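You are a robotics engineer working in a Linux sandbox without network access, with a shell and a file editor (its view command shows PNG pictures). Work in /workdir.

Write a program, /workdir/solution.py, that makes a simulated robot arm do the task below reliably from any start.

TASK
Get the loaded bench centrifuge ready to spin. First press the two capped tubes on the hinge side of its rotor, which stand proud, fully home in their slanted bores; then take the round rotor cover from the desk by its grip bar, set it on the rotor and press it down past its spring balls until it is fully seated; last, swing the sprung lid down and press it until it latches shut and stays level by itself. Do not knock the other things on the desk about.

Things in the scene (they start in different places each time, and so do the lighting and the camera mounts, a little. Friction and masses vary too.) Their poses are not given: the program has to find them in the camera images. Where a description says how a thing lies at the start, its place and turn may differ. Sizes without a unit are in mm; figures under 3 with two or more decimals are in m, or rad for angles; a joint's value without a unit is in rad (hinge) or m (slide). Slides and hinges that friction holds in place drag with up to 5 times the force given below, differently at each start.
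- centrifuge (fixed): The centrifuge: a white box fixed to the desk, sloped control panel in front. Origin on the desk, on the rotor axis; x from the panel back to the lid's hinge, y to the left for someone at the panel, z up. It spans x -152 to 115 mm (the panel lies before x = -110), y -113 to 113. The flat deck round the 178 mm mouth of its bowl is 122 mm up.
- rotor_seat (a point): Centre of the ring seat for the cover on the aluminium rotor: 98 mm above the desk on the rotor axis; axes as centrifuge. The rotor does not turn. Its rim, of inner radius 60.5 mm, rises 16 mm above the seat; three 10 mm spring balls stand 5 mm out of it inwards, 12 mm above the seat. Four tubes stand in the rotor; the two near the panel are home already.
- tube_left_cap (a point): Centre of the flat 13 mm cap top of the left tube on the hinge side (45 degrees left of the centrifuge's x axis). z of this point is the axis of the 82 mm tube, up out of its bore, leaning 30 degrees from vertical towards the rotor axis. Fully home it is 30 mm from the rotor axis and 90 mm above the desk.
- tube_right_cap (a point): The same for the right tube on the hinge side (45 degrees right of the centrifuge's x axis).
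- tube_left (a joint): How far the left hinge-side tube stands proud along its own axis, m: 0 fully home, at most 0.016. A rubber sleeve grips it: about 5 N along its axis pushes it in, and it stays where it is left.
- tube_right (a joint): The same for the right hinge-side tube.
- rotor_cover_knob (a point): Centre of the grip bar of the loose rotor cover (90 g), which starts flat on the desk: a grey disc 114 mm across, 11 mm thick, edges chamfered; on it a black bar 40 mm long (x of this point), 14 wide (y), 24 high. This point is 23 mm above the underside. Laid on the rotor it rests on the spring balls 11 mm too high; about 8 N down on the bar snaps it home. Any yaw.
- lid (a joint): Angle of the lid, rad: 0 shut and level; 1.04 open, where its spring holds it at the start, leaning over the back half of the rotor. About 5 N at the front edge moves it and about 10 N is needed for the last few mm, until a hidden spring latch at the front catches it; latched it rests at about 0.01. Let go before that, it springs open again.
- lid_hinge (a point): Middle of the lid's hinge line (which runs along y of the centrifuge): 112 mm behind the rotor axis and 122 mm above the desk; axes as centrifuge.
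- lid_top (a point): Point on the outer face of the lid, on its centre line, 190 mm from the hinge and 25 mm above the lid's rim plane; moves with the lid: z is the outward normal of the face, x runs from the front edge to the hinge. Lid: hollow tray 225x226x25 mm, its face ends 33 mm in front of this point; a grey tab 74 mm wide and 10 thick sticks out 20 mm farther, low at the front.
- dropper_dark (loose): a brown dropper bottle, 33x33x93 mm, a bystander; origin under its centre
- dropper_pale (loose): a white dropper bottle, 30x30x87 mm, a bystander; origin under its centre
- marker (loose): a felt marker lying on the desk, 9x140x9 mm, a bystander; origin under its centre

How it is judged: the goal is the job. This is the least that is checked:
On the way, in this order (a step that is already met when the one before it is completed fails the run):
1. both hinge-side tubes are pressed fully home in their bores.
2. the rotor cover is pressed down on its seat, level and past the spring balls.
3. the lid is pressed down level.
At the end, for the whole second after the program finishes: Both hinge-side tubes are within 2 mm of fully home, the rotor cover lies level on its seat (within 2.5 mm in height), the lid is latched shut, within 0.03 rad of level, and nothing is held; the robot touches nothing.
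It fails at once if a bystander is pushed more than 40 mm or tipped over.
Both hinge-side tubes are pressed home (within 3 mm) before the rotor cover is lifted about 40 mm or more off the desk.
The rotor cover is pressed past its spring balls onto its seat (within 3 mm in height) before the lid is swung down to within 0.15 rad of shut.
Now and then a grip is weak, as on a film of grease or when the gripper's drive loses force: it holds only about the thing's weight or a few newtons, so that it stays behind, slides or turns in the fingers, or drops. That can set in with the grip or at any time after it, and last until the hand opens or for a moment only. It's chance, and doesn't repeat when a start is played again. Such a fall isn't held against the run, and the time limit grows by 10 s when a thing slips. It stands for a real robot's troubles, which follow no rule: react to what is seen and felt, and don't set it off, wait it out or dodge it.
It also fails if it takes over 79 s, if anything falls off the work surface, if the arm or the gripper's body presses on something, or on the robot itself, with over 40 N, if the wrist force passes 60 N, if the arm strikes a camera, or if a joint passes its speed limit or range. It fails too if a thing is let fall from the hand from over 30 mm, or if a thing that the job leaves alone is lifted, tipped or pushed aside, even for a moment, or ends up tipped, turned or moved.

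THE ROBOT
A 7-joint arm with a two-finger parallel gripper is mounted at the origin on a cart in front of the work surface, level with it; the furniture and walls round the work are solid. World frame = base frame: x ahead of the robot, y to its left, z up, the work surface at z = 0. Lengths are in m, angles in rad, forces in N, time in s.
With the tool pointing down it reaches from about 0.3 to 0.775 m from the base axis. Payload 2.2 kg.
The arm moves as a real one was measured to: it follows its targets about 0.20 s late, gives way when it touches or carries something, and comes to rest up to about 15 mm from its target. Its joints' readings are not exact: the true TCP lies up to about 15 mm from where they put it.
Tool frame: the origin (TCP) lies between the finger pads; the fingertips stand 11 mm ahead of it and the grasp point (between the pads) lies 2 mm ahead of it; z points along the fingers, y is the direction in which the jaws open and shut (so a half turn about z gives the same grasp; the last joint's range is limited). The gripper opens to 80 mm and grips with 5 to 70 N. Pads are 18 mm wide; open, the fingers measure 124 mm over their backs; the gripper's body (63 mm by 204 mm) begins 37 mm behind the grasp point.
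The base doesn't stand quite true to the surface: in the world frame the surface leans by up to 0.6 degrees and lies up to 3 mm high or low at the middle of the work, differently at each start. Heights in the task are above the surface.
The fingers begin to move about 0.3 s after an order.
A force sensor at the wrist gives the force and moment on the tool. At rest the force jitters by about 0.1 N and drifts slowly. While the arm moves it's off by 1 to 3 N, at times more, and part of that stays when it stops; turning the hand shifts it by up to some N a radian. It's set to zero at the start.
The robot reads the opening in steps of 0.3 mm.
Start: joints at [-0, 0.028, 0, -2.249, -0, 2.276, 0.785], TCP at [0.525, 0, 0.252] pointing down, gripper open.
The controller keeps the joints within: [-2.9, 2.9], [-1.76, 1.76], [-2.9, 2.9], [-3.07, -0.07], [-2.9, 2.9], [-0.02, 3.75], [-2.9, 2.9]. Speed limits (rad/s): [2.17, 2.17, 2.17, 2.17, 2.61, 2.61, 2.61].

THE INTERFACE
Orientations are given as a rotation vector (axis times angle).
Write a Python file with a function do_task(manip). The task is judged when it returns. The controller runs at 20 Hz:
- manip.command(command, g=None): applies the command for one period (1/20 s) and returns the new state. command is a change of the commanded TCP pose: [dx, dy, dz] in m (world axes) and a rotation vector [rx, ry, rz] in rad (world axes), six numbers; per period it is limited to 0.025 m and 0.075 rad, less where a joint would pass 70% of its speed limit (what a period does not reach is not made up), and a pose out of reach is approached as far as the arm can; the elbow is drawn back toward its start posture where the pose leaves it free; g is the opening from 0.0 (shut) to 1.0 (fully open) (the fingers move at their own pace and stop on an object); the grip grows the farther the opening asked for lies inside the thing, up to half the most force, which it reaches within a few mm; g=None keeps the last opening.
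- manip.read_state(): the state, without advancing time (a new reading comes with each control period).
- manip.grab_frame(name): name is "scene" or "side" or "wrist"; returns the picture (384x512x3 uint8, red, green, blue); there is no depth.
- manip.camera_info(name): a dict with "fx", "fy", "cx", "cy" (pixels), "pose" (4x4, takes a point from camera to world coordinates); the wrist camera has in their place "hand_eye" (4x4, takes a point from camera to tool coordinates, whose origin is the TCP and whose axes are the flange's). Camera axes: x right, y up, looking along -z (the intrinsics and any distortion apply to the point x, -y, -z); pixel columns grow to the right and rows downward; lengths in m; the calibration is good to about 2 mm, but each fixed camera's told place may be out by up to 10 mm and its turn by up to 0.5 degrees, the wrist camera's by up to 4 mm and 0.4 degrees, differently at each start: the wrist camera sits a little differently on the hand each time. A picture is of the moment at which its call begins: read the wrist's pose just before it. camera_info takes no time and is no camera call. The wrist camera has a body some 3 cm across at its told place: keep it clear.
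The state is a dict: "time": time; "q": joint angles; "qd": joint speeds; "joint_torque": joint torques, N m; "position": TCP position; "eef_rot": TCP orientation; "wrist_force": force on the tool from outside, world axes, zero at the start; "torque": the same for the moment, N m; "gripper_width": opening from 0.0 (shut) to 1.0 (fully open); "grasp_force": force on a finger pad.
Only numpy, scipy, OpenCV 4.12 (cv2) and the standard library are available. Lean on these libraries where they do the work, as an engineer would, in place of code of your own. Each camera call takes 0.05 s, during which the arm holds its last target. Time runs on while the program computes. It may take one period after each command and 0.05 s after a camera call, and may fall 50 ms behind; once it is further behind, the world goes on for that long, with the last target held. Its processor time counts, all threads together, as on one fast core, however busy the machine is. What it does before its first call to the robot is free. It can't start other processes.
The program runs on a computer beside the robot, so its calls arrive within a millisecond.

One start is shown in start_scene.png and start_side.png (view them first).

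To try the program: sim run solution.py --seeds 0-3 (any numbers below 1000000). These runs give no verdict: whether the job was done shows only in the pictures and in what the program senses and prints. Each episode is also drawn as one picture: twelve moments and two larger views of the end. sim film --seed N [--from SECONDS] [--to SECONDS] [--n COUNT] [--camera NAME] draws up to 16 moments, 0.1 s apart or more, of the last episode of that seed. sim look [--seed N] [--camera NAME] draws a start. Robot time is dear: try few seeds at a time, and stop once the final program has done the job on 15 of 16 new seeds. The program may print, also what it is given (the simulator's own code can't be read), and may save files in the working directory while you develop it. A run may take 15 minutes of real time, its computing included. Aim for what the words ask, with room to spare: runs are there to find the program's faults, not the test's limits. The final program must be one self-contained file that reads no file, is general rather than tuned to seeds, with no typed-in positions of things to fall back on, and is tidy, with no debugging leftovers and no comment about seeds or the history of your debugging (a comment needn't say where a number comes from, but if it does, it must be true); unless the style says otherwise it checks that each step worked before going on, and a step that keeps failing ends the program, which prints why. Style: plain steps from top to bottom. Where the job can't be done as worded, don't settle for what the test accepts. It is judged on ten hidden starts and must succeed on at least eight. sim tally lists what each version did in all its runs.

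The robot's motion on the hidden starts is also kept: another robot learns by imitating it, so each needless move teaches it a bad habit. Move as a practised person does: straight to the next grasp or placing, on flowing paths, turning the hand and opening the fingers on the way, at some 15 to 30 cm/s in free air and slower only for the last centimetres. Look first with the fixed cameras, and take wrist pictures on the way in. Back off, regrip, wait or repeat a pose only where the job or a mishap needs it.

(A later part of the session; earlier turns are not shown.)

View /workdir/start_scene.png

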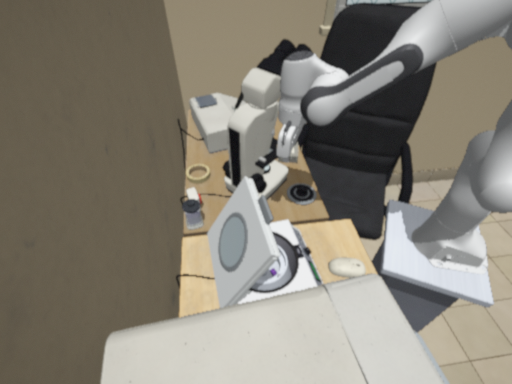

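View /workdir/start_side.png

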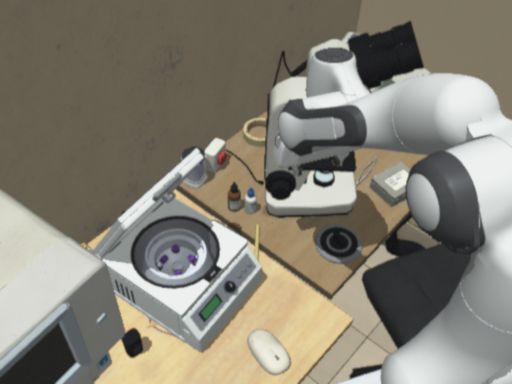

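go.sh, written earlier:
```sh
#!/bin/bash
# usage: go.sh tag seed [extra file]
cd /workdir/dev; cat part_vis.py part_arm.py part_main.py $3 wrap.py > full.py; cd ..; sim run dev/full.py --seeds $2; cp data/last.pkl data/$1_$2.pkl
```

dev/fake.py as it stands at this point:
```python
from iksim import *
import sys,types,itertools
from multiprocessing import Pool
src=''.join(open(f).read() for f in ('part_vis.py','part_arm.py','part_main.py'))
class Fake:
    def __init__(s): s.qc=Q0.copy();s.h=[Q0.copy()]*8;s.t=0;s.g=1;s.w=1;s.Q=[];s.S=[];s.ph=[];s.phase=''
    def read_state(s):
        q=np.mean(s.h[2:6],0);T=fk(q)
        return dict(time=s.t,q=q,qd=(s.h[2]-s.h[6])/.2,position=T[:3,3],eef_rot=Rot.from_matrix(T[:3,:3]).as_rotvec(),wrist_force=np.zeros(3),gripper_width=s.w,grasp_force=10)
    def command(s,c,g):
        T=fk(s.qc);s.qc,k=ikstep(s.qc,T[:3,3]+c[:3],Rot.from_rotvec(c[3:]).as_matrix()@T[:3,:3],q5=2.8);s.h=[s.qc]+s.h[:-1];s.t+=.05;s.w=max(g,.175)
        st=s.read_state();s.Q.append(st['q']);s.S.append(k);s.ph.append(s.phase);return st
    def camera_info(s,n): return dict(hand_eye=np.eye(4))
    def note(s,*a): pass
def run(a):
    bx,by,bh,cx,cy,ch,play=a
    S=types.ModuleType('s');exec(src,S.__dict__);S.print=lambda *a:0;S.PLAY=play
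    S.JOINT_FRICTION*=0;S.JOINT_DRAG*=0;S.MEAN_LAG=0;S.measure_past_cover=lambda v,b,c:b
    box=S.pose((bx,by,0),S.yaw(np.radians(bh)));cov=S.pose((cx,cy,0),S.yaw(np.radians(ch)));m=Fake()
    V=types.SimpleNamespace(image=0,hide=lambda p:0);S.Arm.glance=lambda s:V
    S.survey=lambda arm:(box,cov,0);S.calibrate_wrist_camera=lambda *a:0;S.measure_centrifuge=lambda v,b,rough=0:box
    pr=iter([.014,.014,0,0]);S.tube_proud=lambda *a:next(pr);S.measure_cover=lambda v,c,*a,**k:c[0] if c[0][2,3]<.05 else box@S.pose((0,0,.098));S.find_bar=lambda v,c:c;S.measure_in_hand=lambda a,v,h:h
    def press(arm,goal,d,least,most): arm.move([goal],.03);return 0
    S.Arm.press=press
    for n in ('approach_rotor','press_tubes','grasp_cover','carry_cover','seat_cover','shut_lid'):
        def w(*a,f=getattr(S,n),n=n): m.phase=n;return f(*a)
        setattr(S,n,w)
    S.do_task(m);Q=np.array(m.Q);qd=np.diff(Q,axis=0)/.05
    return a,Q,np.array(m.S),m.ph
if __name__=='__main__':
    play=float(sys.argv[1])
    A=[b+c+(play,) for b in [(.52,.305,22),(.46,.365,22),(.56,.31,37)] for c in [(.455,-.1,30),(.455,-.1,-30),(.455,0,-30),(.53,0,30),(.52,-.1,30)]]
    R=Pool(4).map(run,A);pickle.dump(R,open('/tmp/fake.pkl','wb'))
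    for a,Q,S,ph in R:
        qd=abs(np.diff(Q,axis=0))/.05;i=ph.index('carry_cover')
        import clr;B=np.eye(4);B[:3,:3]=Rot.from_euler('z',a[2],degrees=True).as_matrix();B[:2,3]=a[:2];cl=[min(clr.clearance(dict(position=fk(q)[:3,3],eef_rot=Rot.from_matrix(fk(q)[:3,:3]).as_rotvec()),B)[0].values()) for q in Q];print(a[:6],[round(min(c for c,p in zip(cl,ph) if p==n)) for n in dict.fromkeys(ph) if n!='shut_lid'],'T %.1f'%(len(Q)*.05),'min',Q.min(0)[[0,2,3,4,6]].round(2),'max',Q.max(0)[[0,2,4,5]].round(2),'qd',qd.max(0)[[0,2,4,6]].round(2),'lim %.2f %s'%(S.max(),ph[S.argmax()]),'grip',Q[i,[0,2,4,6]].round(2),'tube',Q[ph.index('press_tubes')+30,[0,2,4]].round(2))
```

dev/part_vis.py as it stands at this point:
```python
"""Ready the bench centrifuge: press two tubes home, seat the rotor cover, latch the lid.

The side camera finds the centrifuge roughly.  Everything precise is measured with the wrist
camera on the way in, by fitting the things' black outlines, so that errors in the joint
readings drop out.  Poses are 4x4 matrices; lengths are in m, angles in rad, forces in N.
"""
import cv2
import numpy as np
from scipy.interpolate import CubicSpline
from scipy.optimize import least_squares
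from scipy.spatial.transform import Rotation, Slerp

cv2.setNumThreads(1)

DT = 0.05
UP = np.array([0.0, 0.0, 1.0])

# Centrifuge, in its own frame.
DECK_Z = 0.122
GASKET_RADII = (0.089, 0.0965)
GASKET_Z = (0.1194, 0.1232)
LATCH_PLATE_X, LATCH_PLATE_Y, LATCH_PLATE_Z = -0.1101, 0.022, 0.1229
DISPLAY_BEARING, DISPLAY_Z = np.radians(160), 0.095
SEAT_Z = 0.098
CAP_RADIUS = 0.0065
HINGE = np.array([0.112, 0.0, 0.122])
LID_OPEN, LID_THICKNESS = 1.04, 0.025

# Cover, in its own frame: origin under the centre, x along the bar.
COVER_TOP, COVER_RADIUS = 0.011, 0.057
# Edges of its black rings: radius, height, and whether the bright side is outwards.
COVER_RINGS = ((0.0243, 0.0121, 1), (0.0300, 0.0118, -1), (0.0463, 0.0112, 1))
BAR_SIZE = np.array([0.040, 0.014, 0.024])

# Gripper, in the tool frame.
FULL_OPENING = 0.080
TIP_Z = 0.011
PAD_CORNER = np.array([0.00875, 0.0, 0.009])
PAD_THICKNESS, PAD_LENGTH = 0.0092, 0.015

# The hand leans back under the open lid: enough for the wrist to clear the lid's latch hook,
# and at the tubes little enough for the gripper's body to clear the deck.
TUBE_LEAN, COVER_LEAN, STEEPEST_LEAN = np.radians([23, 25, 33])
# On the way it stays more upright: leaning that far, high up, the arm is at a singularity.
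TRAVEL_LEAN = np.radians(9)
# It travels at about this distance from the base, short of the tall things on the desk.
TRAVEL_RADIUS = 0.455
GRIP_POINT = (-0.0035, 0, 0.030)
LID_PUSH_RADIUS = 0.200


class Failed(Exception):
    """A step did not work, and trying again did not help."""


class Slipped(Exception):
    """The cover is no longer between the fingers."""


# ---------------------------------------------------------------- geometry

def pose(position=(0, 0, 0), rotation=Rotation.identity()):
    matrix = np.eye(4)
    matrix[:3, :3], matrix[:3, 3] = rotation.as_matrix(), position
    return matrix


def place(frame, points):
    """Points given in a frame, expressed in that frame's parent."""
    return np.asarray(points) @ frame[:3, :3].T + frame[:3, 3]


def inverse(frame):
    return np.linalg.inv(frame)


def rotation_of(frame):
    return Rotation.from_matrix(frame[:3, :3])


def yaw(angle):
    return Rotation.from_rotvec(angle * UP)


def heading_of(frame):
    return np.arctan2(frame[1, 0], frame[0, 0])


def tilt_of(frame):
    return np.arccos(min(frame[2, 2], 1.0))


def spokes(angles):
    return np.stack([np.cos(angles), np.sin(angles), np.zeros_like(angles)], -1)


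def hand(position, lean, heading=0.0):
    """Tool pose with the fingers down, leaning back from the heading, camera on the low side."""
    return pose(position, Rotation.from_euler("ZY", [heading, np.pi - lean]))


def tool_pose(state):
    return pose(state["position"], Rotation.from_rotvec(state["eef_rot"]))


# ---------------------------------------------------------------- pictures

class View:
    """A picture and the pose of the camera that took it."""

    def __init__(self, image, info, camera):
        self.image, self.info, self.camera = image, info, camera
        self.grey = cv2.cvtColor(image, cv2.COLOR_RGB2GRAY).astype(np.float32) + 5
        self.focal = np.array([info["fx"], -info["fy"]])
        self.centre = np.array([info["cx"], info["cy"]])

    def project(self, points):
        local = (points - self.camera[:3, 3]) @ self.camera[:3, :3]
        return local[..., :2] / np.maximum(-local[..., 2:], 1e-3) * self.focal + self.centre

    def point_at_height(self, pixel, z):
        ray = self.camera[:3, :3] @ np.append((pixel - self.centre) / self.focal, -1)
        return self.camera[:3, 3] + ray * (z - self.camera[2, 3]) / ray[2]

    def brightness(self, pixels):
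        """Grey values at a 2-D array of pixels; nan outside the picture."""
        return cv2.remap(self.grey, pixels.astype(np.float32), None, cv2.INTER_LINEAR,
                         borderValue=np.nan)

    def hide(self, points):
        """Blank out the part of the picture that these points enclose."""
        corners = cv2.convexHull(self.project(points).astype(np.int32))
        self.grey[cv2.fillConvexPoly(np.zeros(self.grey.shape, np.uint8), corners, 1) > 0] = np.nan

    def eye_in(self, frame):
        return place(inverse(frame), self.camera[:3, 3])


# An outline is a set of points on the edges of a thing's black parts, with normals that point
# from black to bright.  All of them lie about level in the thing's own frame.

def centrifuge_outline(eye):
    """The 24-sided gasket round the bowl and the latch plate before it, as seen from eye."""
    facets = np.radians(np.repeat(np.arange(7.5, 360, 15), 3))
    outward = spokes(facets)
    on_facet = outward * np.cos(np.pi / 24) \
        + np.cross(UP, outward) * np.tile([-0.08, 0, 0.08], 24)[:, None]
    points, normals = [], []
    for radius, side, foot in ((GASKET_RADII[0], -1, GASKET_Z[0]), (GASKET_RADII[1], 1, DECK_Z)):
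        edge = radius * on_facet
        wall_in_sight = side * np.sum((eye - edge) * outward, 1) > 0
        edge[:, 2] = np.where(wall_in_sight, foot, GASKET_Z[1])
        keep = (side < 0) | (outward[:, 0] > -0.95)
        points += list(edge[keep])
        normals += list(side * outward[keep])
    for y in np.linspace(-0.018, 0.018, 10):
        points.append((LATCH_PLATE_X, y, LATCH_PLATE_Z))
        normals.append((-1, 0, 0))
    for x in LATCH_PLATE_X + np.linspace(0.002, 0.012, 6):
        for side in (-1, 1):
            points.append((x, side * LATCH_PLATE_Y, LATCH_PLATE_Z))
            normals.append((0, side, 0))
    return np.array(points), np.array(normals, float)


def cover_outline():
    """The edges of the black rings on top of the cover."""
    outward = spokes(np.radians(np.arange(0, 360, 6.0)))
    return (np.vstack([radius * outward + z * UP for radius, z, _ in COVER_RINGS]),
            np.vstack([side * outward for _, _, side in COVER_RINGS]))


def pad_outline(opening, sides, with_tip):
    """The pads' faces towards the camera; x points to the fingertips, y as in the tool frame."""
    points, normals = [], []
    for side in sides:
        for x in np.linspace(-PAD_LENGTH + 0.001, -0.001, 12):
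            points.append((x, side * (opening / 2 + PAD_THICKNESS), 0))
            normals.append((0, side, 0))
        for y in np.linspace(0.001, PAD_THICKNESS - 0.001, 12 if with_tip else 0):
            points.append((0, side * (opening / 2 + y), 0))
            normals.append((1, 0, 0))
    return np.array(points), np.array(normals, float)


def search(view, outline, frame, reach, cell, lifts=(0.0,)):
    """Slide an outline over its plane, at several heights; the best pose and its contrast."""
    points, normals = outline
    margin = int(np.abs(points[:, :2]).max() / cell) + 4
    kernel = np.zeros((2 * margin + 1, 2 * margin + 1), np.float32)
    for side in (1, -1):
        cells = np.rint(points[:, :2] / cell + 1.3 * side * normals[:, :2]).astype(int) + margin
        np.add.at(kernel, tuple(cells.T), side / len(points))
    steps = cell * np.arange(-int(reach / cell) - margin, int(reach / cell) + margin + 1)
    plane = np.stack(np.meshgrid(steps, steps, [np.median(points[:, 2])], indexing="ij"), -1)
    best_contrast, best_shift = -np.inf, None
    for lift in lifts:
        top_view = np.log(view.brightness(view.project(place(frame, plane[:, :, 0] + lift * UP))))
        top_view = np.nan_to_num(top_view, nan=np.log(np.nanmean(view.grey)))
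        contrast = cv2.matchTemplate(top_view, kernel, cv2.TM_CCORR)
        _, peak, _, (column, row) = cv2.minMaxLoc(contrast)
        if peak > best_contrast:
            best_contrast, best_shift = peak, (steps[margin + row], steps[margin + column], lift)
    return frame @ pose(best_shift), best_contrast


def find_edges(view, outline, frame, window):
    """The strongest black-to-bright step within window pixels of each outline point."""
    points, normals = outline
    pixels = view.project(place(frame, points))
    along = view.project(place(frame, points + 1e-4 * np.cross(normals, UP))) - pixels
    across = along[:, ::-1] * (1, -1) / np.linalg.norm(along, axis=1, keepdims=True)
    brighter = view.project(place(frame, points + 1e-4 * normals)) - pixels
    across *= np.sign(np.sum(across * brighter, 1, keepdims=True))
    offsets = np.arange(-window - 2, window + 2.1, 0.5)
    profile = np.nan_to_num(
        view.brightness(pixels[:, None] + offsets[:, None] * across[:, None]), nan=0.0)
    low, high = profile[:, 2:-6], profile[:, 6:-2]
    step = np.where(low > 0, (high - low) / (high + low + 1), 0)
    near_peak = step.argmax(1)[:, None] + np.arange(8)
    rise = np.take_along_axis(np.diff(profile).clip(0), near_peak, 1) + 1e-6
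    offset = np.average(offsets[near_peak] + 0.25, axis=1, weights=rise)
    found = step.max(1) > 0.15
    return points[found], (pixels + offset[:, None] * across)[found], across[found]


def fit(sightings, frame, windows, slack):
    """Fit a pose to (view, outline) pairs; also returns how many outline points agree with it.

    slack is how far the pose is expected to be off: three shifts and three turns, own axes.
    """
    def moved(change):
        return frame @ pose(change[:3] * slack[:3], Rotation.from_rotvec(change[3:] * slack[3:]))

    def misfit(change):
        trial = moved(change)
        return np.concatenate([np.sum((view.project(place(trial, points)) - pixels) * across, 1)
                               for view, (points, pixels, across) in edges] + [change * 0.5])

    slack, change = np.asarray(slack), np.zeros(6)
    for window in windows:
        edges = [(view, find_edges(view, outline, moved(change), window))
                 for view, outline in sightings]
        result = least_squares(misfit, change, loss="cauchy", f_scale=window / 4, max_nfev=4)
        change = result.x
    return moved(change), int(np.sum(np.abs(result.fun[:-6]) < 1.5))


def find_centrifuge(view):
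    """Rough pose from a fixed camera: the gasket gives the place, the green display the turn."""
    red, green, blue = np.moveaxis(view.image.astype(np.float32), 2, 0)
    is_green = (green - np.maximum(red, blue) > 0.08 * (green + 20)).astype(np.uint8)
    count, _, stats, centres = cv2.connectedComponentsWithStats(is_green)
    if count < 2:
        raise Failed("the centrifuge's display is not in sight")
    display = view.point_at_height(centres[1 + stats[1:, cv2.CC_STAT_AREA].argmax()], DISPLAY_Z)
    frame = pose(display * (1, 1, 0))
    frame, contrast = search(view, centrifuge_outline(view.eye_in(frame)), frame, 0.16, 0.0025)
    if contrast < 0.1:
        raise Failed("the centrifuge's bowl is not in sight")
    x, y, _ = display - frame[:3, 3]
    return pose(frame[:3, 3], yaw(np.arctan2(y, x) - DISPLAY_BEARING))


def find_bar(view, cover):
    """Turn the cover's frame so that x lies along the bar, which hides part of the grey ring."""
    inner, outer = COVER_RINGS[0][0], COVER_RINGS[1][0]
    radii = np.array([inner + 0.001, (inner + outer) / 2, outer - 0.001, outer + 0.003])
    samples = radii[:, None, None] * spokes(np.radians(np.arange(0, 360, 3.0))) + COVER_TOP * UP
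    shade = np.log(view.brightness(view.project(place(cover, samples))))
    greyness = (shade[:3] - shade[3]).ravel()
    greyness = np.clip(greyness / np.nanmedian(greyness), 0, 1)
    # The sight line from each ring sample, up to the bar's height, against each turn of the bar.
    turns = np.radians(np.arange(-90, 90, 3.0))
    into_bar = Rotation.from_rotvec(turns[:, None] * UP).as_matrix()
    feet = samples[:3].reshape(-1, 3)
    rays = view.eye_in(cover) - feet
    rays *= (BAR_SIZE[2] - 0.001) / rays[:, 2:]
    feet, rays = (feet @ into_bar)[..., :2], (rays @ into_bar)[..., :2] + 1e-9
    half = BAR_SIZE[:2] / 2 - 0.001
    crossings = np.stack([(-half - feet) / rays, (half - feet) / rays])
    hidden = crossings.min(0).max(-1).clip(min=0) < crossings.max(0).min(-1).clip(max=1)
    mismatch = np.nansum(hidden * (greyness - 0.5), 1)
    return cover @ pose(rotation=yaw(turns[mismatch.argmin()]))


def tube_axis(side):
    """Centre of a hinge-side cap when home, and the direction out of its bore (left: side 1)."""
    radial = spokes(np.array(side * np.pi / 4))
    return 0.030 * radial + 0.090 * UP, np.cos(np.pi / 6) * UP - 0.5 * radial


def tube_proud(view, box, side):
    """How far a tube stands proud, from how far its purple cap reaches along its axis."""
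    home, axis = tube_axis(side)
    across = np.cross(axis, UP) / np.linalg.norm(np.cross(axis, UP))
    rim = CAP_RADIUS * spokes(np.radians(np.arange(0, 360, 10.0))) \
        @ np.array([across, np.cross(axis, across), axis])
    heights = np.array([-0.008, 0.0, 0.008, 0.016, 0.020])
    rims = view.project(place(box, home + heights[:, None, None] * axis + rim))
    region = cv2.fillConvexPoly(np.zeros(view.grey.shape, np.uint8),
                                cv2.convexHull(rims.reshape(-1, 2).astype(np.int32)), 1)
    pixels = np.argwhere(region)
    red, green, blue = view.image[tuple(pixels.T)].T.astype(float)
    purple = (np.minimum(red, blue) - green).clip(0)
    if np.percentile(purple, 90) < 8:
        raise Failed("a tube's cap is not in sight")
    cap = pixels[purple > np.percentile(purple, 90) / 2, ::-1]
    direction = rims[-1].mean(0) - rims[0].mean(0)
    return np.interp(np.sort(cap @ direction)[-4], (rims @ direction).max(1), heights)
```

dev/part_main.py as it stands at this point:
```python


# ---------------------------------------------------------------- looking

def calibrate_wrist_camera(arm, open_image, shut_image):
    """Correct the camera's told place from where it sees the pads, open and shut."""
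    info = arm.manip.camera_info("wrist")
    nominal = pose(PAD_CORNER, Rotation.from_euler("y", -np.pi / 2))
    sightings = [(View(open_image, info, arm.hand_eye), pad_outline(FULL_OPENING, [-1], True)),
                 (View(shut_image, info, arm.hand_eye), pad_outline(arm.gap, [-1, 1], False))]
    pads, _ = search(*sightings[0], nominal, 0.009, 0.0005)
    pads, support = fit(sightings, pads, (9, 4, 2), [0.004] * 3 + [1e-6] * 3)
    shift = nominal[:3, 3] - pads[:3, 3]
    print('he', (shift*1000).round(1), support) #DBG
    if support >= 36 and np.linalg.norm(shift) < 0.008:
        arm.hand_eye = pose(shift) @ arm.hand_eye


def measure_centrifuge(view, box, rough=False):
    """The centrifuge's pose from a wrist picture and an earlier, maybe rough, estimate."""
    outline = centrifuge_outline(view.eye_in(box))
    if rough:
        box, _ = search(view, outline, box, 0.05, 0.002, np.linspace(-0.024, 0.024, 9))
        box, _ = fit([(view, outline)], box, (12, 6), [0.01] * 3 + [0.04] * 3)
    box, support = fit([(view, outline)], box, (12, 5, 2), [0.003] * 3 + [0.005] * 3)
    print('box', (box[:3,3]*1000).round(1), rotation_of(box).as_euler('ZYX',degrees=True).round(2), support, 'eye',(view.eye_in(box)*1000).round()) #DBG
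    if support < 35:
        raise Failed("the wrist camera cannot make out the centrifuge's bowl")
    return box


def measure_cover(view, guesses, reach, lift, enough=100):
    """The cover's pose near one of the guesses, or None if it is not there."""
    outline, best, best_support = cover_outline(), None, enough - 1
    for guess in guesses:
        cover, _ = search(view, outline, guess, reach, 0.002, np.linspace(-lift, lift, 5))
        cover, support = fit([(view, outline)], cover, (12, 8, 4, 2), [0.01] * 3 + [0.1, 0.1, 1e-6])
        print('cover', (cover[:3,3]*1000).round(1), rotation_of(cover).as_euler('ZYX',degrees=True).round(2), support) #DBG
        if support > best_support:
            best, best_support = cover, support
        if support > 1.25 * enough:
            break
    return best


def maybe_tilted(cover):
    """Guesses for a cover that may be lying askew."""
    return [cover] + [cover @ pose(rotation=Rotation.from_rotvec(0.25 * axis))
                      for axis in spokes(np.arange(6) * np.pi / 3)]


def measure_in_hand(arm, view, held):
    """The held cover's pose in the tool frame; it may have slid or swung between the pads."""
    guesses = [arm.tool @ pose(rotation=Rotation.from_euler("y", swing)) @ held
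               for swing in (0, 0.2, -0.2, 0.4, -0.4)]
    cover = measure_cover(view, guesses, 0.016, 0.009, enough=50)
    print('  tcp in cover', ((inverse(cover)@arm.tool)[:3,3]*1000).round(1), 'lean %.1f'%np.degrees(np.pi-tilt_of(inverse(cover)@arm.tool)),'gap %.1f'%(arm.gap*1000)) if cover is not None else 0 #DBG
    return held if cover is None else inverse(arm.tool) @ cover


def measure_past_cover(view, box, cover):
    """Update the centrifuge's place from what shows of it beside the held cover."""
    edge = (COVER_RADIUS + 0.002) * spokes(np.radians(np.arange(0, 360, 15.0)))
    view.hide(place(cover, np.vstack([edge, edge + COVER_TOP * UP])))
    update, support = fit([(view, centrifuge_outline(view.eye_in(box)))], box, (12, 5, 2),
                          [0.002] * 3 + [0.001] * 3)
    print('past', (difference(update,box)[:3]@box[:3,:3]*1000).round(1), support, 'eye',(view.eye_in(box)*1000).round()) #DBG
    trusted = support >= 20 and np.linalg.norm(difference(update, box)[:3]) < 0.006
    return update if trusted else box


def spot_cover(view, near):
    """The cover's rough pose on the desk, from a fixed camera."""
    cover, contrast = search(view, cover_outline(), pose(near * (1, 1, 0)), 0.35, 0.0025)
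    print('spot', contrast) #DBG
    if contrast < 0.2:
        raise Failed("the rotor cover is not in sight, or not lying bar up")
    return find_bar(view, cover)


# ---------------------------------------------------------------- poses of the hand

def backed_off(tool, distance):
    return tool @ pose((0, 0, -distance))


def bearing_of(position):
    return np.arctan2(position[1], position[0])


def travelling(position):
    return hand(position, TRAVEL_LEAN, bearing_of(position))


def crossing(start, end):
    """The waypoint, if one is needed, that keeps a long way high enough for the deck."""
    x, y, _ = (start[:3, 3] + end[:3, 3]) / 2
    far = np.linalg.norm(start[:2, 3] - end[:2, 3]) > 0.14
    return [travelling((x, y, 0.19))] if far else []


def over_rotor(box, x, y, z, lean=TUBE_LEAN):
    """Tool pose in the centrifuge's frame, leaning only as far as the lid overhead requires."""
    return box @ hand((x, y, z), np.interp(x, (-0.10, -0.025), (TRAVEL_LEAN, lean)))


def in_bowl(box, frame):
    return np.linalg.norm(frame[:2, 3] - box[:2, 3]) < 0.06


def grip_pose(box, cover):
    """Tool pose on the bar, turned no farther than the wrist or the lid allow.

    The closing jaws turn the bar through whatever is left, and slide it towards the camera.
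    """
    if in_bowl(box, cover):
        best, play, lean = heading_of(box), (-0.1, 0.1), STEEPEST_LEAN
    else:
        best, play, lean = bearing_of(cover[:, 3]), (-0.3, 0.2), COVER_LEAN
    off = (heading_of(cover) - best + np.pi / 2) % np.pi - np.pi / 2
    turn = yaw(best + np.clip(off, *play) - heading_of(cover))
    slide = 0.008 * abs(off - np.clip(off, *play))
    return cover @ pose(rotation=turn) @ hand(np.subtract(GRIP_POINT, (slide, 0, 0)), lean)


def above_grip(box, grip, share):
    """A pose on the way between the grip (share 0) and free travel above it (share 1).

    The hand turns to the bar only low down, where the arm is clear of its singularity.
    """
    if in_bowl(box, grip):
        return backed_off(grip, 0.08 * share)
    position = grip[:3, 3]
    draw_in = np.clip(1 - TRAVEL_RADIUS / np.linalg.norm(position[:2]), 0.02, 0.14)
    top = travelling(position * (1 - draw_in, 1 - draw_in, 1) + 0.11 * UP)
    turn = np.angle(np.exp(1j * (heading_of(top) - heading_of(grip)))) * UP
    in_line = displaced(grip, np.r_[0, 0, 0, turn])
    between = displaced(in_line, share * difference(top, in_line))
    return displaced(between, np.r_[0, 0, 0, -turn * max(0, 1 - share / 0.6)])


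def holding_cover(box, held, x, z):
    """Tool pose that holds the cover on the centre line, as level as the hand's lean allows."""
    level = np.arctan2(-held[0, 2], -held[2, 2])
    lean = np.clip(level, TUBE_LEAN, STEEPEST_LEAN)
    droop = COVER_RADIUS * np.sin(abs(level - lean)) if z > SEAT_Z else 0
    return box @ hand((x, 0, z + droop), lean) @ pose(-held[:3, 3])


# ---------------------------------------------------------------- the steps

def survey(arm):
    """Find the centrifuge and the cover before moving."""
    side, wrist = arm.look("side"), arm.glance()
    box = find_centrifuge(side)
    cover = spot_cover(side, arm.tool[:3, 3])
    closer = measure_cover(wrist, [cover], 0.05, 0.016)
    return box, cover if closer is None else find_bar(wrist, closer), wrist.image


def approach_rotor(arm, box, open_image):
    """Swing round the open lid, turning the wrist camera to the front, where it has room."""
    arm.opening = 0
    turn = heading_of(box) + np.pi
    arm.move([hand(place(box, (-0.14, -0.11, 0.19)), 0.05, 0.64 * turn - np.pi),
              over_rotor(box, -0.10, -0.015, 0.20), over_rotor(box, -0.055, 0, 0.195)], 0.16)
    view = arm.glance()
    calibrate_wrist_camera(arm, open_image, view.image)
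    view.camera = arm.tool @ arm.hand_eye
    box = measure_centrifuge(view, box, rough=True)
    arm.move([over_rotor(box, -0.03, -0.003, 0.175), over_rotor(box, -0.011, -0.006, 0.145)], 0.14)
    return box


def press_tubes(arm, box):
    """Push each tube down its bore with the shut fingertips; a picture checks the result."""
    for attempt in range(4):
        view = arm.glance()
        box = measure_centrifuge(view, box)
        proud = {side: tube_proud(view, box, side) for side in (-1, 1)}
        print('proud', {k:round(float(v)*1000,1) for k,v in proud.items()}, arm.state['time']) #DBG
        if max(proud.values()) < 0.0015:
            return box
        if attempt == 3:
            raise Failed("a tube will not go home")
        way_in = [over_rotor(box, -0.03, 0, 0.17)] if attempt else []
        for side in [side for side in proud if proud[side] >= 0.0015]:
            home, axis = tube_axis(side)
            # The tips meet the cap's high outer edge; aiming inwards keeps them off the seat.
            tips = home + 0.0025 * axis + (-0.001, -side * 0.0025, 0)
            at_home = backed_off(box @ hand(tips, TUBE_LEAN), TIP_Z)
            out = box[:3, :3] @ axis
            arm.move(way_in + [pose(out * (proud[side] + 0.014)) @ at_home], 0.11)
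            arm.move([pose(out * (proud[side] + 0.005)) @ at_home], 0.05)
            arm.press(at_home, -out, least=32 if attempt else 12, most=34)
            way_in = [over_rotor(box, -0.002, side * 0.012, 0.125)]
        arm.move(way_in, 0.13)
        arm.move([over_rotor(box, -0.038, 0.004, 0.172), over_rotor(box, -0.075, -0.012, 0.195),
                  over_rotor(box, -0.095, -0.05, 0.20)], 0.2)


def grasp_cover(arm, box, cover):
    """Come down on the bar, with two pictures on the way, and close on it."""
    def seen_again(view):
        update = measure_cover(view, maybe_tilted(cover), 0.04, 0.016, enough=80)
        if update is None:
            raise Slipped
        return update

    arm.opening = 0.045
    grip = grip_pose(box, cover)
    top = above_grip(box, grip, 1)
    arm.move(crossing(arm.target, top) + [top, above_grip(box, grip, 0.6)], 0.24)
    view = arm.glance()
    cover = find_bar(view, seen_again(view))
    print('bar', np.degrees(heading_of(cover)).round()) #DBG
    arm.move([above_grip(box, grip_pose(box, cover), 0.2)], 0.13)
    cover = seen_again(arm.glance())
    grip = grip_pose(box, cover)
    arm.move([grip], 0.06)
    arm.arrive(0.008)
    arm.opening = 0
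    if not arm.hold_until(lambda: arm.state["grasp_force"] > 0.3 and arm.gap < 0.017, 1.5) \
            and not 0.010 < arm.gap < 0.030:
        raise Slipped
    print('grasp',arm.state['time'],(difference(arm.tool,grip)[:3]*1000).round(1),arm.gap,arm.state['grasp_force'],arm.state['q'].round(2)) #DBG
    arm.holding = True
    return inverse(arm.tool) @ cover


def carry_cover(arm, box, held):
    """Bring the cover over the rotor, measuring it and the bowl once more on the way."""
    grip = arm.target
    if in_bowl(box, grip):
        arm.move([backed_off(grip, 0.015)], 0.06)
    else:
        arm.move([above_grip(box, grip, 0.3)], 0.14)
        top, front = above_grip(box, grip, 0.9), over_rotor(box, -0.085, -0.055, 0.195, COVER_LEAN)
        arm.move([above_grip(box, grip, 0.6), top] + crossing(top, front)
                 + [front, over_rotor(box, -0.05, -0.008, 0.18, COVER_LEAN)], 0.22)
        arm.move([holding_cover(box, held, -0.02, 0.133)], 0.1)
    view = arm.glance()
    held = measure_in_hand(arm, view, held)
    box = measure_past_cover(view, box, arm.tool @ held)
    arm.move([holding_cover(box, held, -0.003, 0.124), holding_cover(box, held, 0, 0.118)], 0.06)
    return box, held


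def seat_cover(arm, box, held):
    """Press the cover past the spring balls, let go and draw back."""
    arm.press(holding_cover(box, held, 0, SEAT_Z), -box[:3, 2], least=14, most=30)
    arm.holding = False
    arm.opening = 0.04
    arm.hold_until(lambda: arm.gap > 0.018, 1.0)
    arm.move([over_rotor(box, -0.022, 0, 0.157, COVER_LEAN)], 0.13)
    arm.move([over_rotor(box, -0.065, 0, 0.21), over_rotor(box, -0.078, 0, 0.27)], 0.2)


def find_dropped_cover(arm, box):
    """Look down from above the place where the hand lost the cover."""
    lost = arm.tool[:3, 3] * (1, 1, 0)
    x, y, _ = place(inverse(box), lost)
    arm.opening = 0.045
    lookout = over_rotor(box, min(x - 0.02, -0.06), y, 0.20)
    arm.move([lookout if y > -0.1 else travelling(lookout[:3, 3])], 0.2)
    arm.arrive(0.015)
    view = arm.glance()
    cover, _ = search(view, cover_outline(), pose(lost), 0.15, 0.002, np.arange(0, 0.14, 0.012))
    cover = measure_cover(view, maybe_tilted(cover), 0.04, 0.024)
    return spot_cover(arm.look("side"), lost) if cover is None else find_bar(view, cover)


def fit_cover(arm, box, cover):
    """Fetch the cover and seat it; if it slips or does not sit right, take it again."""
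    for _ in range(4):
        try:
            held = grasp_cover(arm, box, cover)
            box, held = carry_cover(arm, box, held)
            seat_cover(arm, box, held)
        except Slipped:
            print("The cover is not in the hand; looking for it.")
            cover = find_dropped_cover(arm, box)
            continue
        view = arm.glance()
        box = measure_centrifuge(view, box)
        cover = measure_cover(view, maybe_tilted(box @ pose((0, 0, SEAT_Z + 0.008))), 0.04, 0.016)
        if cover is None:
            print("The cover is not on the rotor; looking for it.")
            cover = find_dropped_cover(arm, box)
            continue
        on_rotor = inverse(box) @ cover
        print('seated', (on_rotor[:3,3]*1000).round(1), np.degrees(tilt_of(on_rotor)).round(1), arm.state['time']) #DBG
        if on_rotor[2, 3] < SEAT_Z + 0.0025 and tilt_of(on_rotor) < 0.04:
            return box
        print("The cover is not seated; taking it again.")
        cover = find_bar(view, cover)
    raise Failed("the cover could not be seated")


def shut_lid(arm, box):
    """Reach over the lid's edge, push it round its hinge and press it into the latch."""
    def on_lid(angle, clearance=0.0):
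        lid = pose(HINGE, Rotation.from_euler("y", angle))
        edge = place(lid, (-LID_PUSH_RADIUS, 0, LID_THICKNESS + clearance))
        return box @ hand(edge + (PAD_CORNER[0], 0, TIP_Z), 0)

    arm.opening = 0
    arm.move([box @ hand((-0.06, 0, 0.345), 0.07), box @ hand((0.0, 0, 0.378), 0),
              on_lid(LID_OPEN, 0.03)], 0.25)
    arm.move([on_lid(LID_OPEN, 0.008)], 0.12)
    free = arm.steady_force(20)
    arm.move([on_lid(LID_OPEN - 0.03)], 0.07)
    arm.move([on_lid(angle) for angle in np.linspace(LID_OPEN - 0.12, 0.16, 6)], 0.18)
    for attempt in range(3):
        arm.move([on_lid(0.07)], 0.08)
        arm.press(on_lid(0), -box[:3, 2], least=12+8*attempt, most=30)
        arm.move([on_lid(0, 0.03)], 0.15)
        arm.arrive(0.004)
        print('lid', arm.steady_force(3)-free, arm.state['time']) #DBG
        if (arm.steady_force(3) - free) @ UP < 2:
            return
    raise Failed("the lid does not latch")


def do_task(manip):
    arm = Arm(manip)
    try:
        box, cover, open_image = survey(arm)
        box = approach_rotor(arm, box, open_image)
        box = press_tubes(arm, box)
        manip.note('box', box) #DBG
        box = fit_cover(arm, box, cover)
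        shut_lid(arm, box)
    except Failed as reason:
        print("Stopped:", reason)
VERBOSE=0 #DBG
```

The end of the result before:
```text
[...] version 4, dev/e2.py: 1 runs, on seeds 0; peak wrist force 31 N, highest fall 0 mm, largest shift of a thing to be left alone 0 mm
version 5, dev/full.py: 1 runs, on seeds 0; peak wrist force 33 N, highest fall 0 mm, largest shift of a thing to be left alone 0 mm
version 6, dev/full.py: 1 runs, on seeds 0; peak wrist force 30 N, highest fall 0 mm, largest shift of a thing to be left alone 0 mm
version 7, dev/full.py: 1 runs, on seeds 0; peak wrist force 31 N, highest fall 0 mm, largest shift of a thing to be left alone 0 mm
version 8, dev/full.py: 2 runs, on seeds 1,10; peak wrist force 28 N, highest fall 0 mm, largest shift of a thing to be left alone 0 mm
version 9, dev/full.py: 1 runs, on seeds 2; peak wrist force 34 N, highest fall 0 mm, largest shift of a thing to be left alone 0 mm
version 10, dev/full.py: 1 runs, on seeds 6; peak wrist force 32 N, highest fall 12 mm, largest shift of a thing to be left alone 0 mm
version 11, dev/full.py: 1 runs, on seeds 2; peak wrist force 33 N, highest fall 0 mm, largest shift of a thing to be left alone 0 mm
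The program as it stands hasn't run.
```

```bash
cd /workdir/dev && python3 - <<'E'
import re
m=open('part_main.py').read()
v=open('part_vis.py').read()
v=v.replace('''DECK_Z = 0.122
''','''DECK_Z = 0.122
HOUSING = np.array([(-0.152, -0.113, 0.0), (0.115, 0.113, DECK_Z)])
''')
v=v.replace('''PAD_THICKNESS, PAD_LENGTH = 0.0092, 0.015
''','''PAD_THICKNESS, PAD_LENGTH = 0.0092, 0.015
BODY_CORNERS = np.array([(x, y, -0.035) for x in (-0.0315, 0.0315) for y in (-0.102, 0.102)])
''')
m=m.replace('''        if max(proud.values()) < 0.0015:
            return box
''','''        if max(proud.values()) < 0.0015:
            print(f"Tubes home: left {1000 * proud[1]:.1f} mm, right {1000 * proud[-1]:.1f} mm.")
            return box
''')
m=m.replace('''    grip = grip_pose(box, cover)
    arm.move([grip], 0.06)
''','''    grip = grip_pose(box, cover)
    arm.move([grip], 0.06)
''')
m=m.replace('''    print('bar', np.degrees(heading_of(cover)).round()) #DBG
''','''    print('bar', np.degrees(heading_of(cover)).round()) #DBG
    body = place(inverse(box) @ grip_pose(box, cover), BODY_CORNERS)
    if not in_bowl(box, cover) and np.all((body > HOUSING[0]) & (body < HOUSING[1]), 1).any():
        raise Failed("the cover lies too close to the centrifuge for the hand to take it")
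''')
m=m.replace('''        if on_rotor[2, 3] < SEAT_Z + 0.0025 and tilt_of(on_rotor) < 0.04:
            return box
''','''        height, tilt = on_rotor[2, 3] - SEAT_Z, tilt_of(on_rotor)
        if height < 0.0025 and tilt < 0.04:
            print(f"Cover seated: {1000 * height:+.1f} mm, tilted {np.degrees(tilt):.1f} degrees.")
            return box
''')
m=m.replace('''        arm.press(on_lid(0), -box[:3, 2], least=12+8*attempt, most=30)
''','''        arm.press(on_lid(0), -box[:3, 2], least=12 + 8 * attempt, most=30)
''')
m=m.replace('''        if (arm.steady_force(3) - free) @ UP < 2:
            return
''','''        # A lid that has not latched follows the fingers up and leans on them.
        leaning = (arm.steady_force(3) - free) @ UP
        if leaning < 2:
            print(f"Lid latched: {leaning:+.1f} N on the lifted fingers.")
            return
''')
open('part_main.py','w').write(m);open('part_vis.py','w').write(v)
E
./go.sh sE 3 hE.py
```

```text
seed 3: ran (15.96 s, 0.26 s of it while the program computed)
  peaks (forces smoothed over 0.04 s; joint_speed as a share of its limit): {'wrist_N': 29.2, 'joint_speed': 0.51}
  printed:
    spot 0.5242994427680969
    cover [466.2 -29.7  -1.6] [-9.   -1.4  -0.18] 172
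    he [-0.  -0.2  3. ] 48
    box [518.9 315.9   3.8] [29.88 -2.31 -0.62] 82 eye [-190.  -32.  269.]
    box [516.3 318.2   3. ] [29.96 -2.1  -0.18] 105 eye [-138.  -28.  239.]
    proud {-1: 10.7, 1: 8.9} 3.8167
      press end 5.42 f=23.7 short=0.8 [ 1.4 -1.7  1.1]
      press end 7.22 f=22.5 short=1.3 [-1.4  1.8  0.8]
    box [516.4 317.7   3.1] [29.95 -2.08 -0.26] 105 eye [-142.  -26.  238.]
    proud {-1: -0.0, 1: 0.2} 8.2167
    Tubes home: left 0.2 mm, right -0.0 mm.
    cover [468.4 -27.8  -1.9] [-6.   -2.28  0.05] 169
    bar -9.0
    cover [467.5 -27.6  -1. ] [-9.   -2.35  0.38] 164
    grasp 11.4667 [ 0.  -2.5  1. ] 0.01364273291925466 34.970274567604065 [-0.06  0.54  0.05 -2.67  0.16  3.69 -2.38]
    HOOK 12.8167 [-0.2034 -0.2359  0.1721]
    The cover is not in the hand; looking for it.
    cover [624.8 116.6  73.1] [-0.42 -7.86  6.16] 36
    cover [628.6  97.2  63.9] [-0.44 -1.68 15.21] 37
    cover [644.7 135.7  49.2] [ 0.63 10.41  2.12] 32
    cover [644.1  81.   49.7] [  0.25   6.1  -11.27] 25
    cover [585.4  99.2  81.8] [ -0.29   1.12 -14.6 ] 30
    cover [629.5  92.8  52.2] [  1.26 -14.84 -13.8 ] 35
    cover [652.5 111.2  80.2] [ -1.13 -16.99   0.83] 33
    spot 0.14906828105449677
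    Stopped: the rotor cover is not in sight, or not lying bar up
seed 3 drawn, picture: /workdir/pics/film_23_3.png
1 run
```

View /workdir/pics/film_23_3.png

```bash
cd /workdir && sim film --seed 3 --from 12.7 --to 15.9 --n 16 --camera side; cat dev/wrap.py
```

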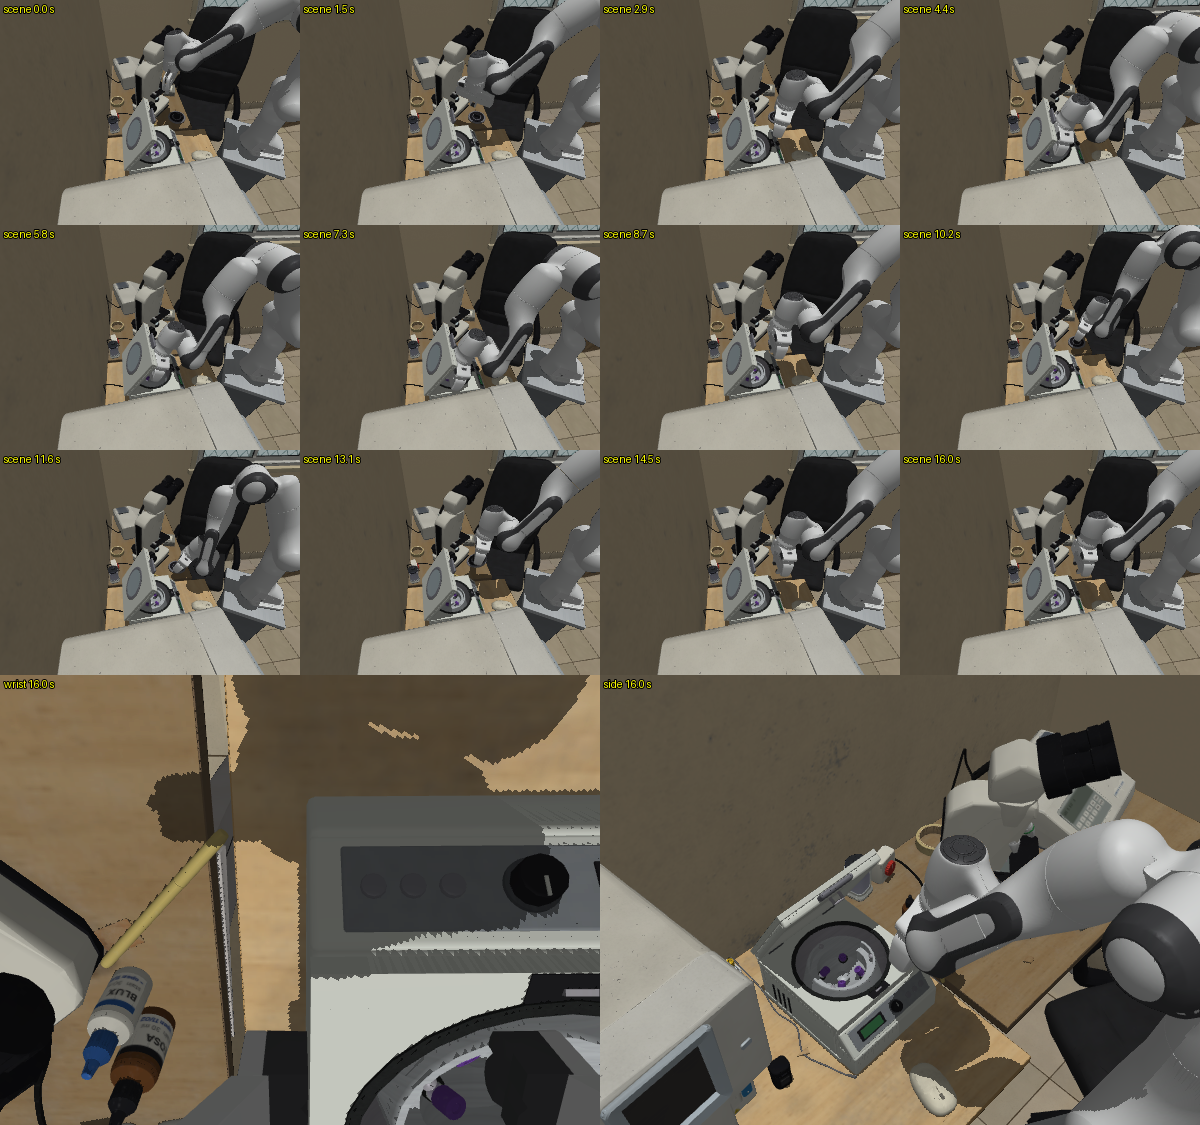

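```text
picture: /workdir/pics/part_3_3.png

# ---- dev logging wrapper
import pickle as _pk, hashlib as _hl, traceback as _tb
class _Rec:
    def __init__(s,m): s.m=m; s.log=[]; s.pics=[]; s.notes=[]; s.hook=None
    def command(s,c,g=None):
        if s.hook: g=s.hook(s,g)
        st=s.m.command(c,g); s.log.append((np.array(c),g,st)); return st
    def read_state(s): return s.m.read_state()
    def camera_info(s,n): return s.m.camera_info(n)
    def grab_frame(s,n):
        st=s.m.read_state(); im=s.m.grab_frame(n); s.pics.append(dict(name=n,state=st,img=im,info=s.m.camera_info(n))); return im
    def note(s,k,v): s.notes.append((k,v))
_do=do_task
def do_task(m):
    r=_Rec(m); r.hook=globals().get('_hook')
    np.set_printoptions(precision=4,suppress=True,linewidth=160)
    try: _do(r)
    except Exception: print(_tb.format_exc())
    for n in ('side','wrist'): r.grab_frame(n)
    _pk.dump(dict(log=r.log,pics=r.pics,notes=r.notes),open('/workdir/data/last.pkl','wb'))
```

View /workdir/pics/part_3_3.png

```bash
cd /workdir && sim film --seed 3 --from 12.9 --to 14.4 --n 16 --camera wrist; sim tally | tail -3
```

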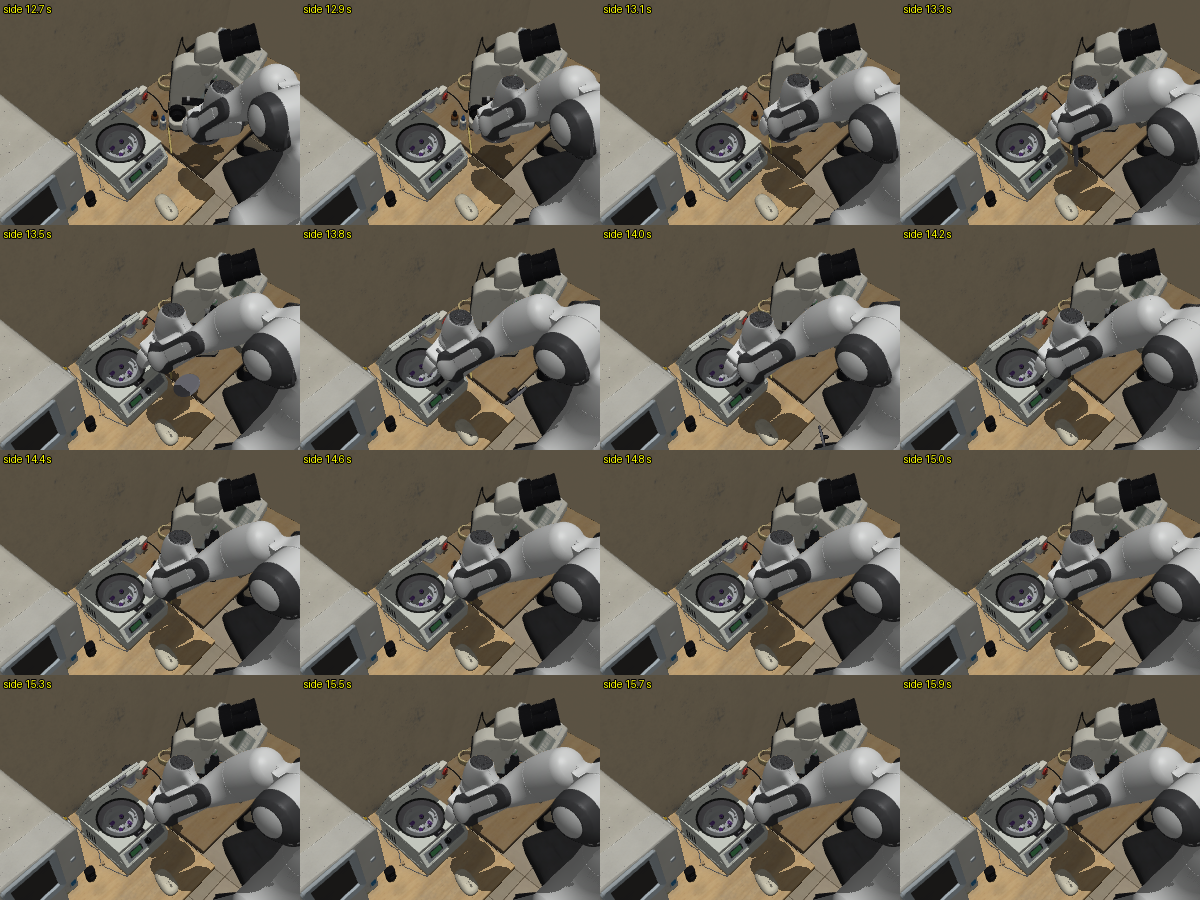

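```text
picture: /workdir/pics/part_4_3.png
version 11, dev/full.py: 1 runs, on seeds 2; peak wrist force 33 N, highest fall 0 mm, largest shift of a thing to be left alone 0 mm
version 12, dev/full.py: 1 runs, on seeds 3; peak wrist force 29 N, highest fall 638 mm, largest shift of a thing to be left alone 0 mm
The program as it stands hasn't run.
```

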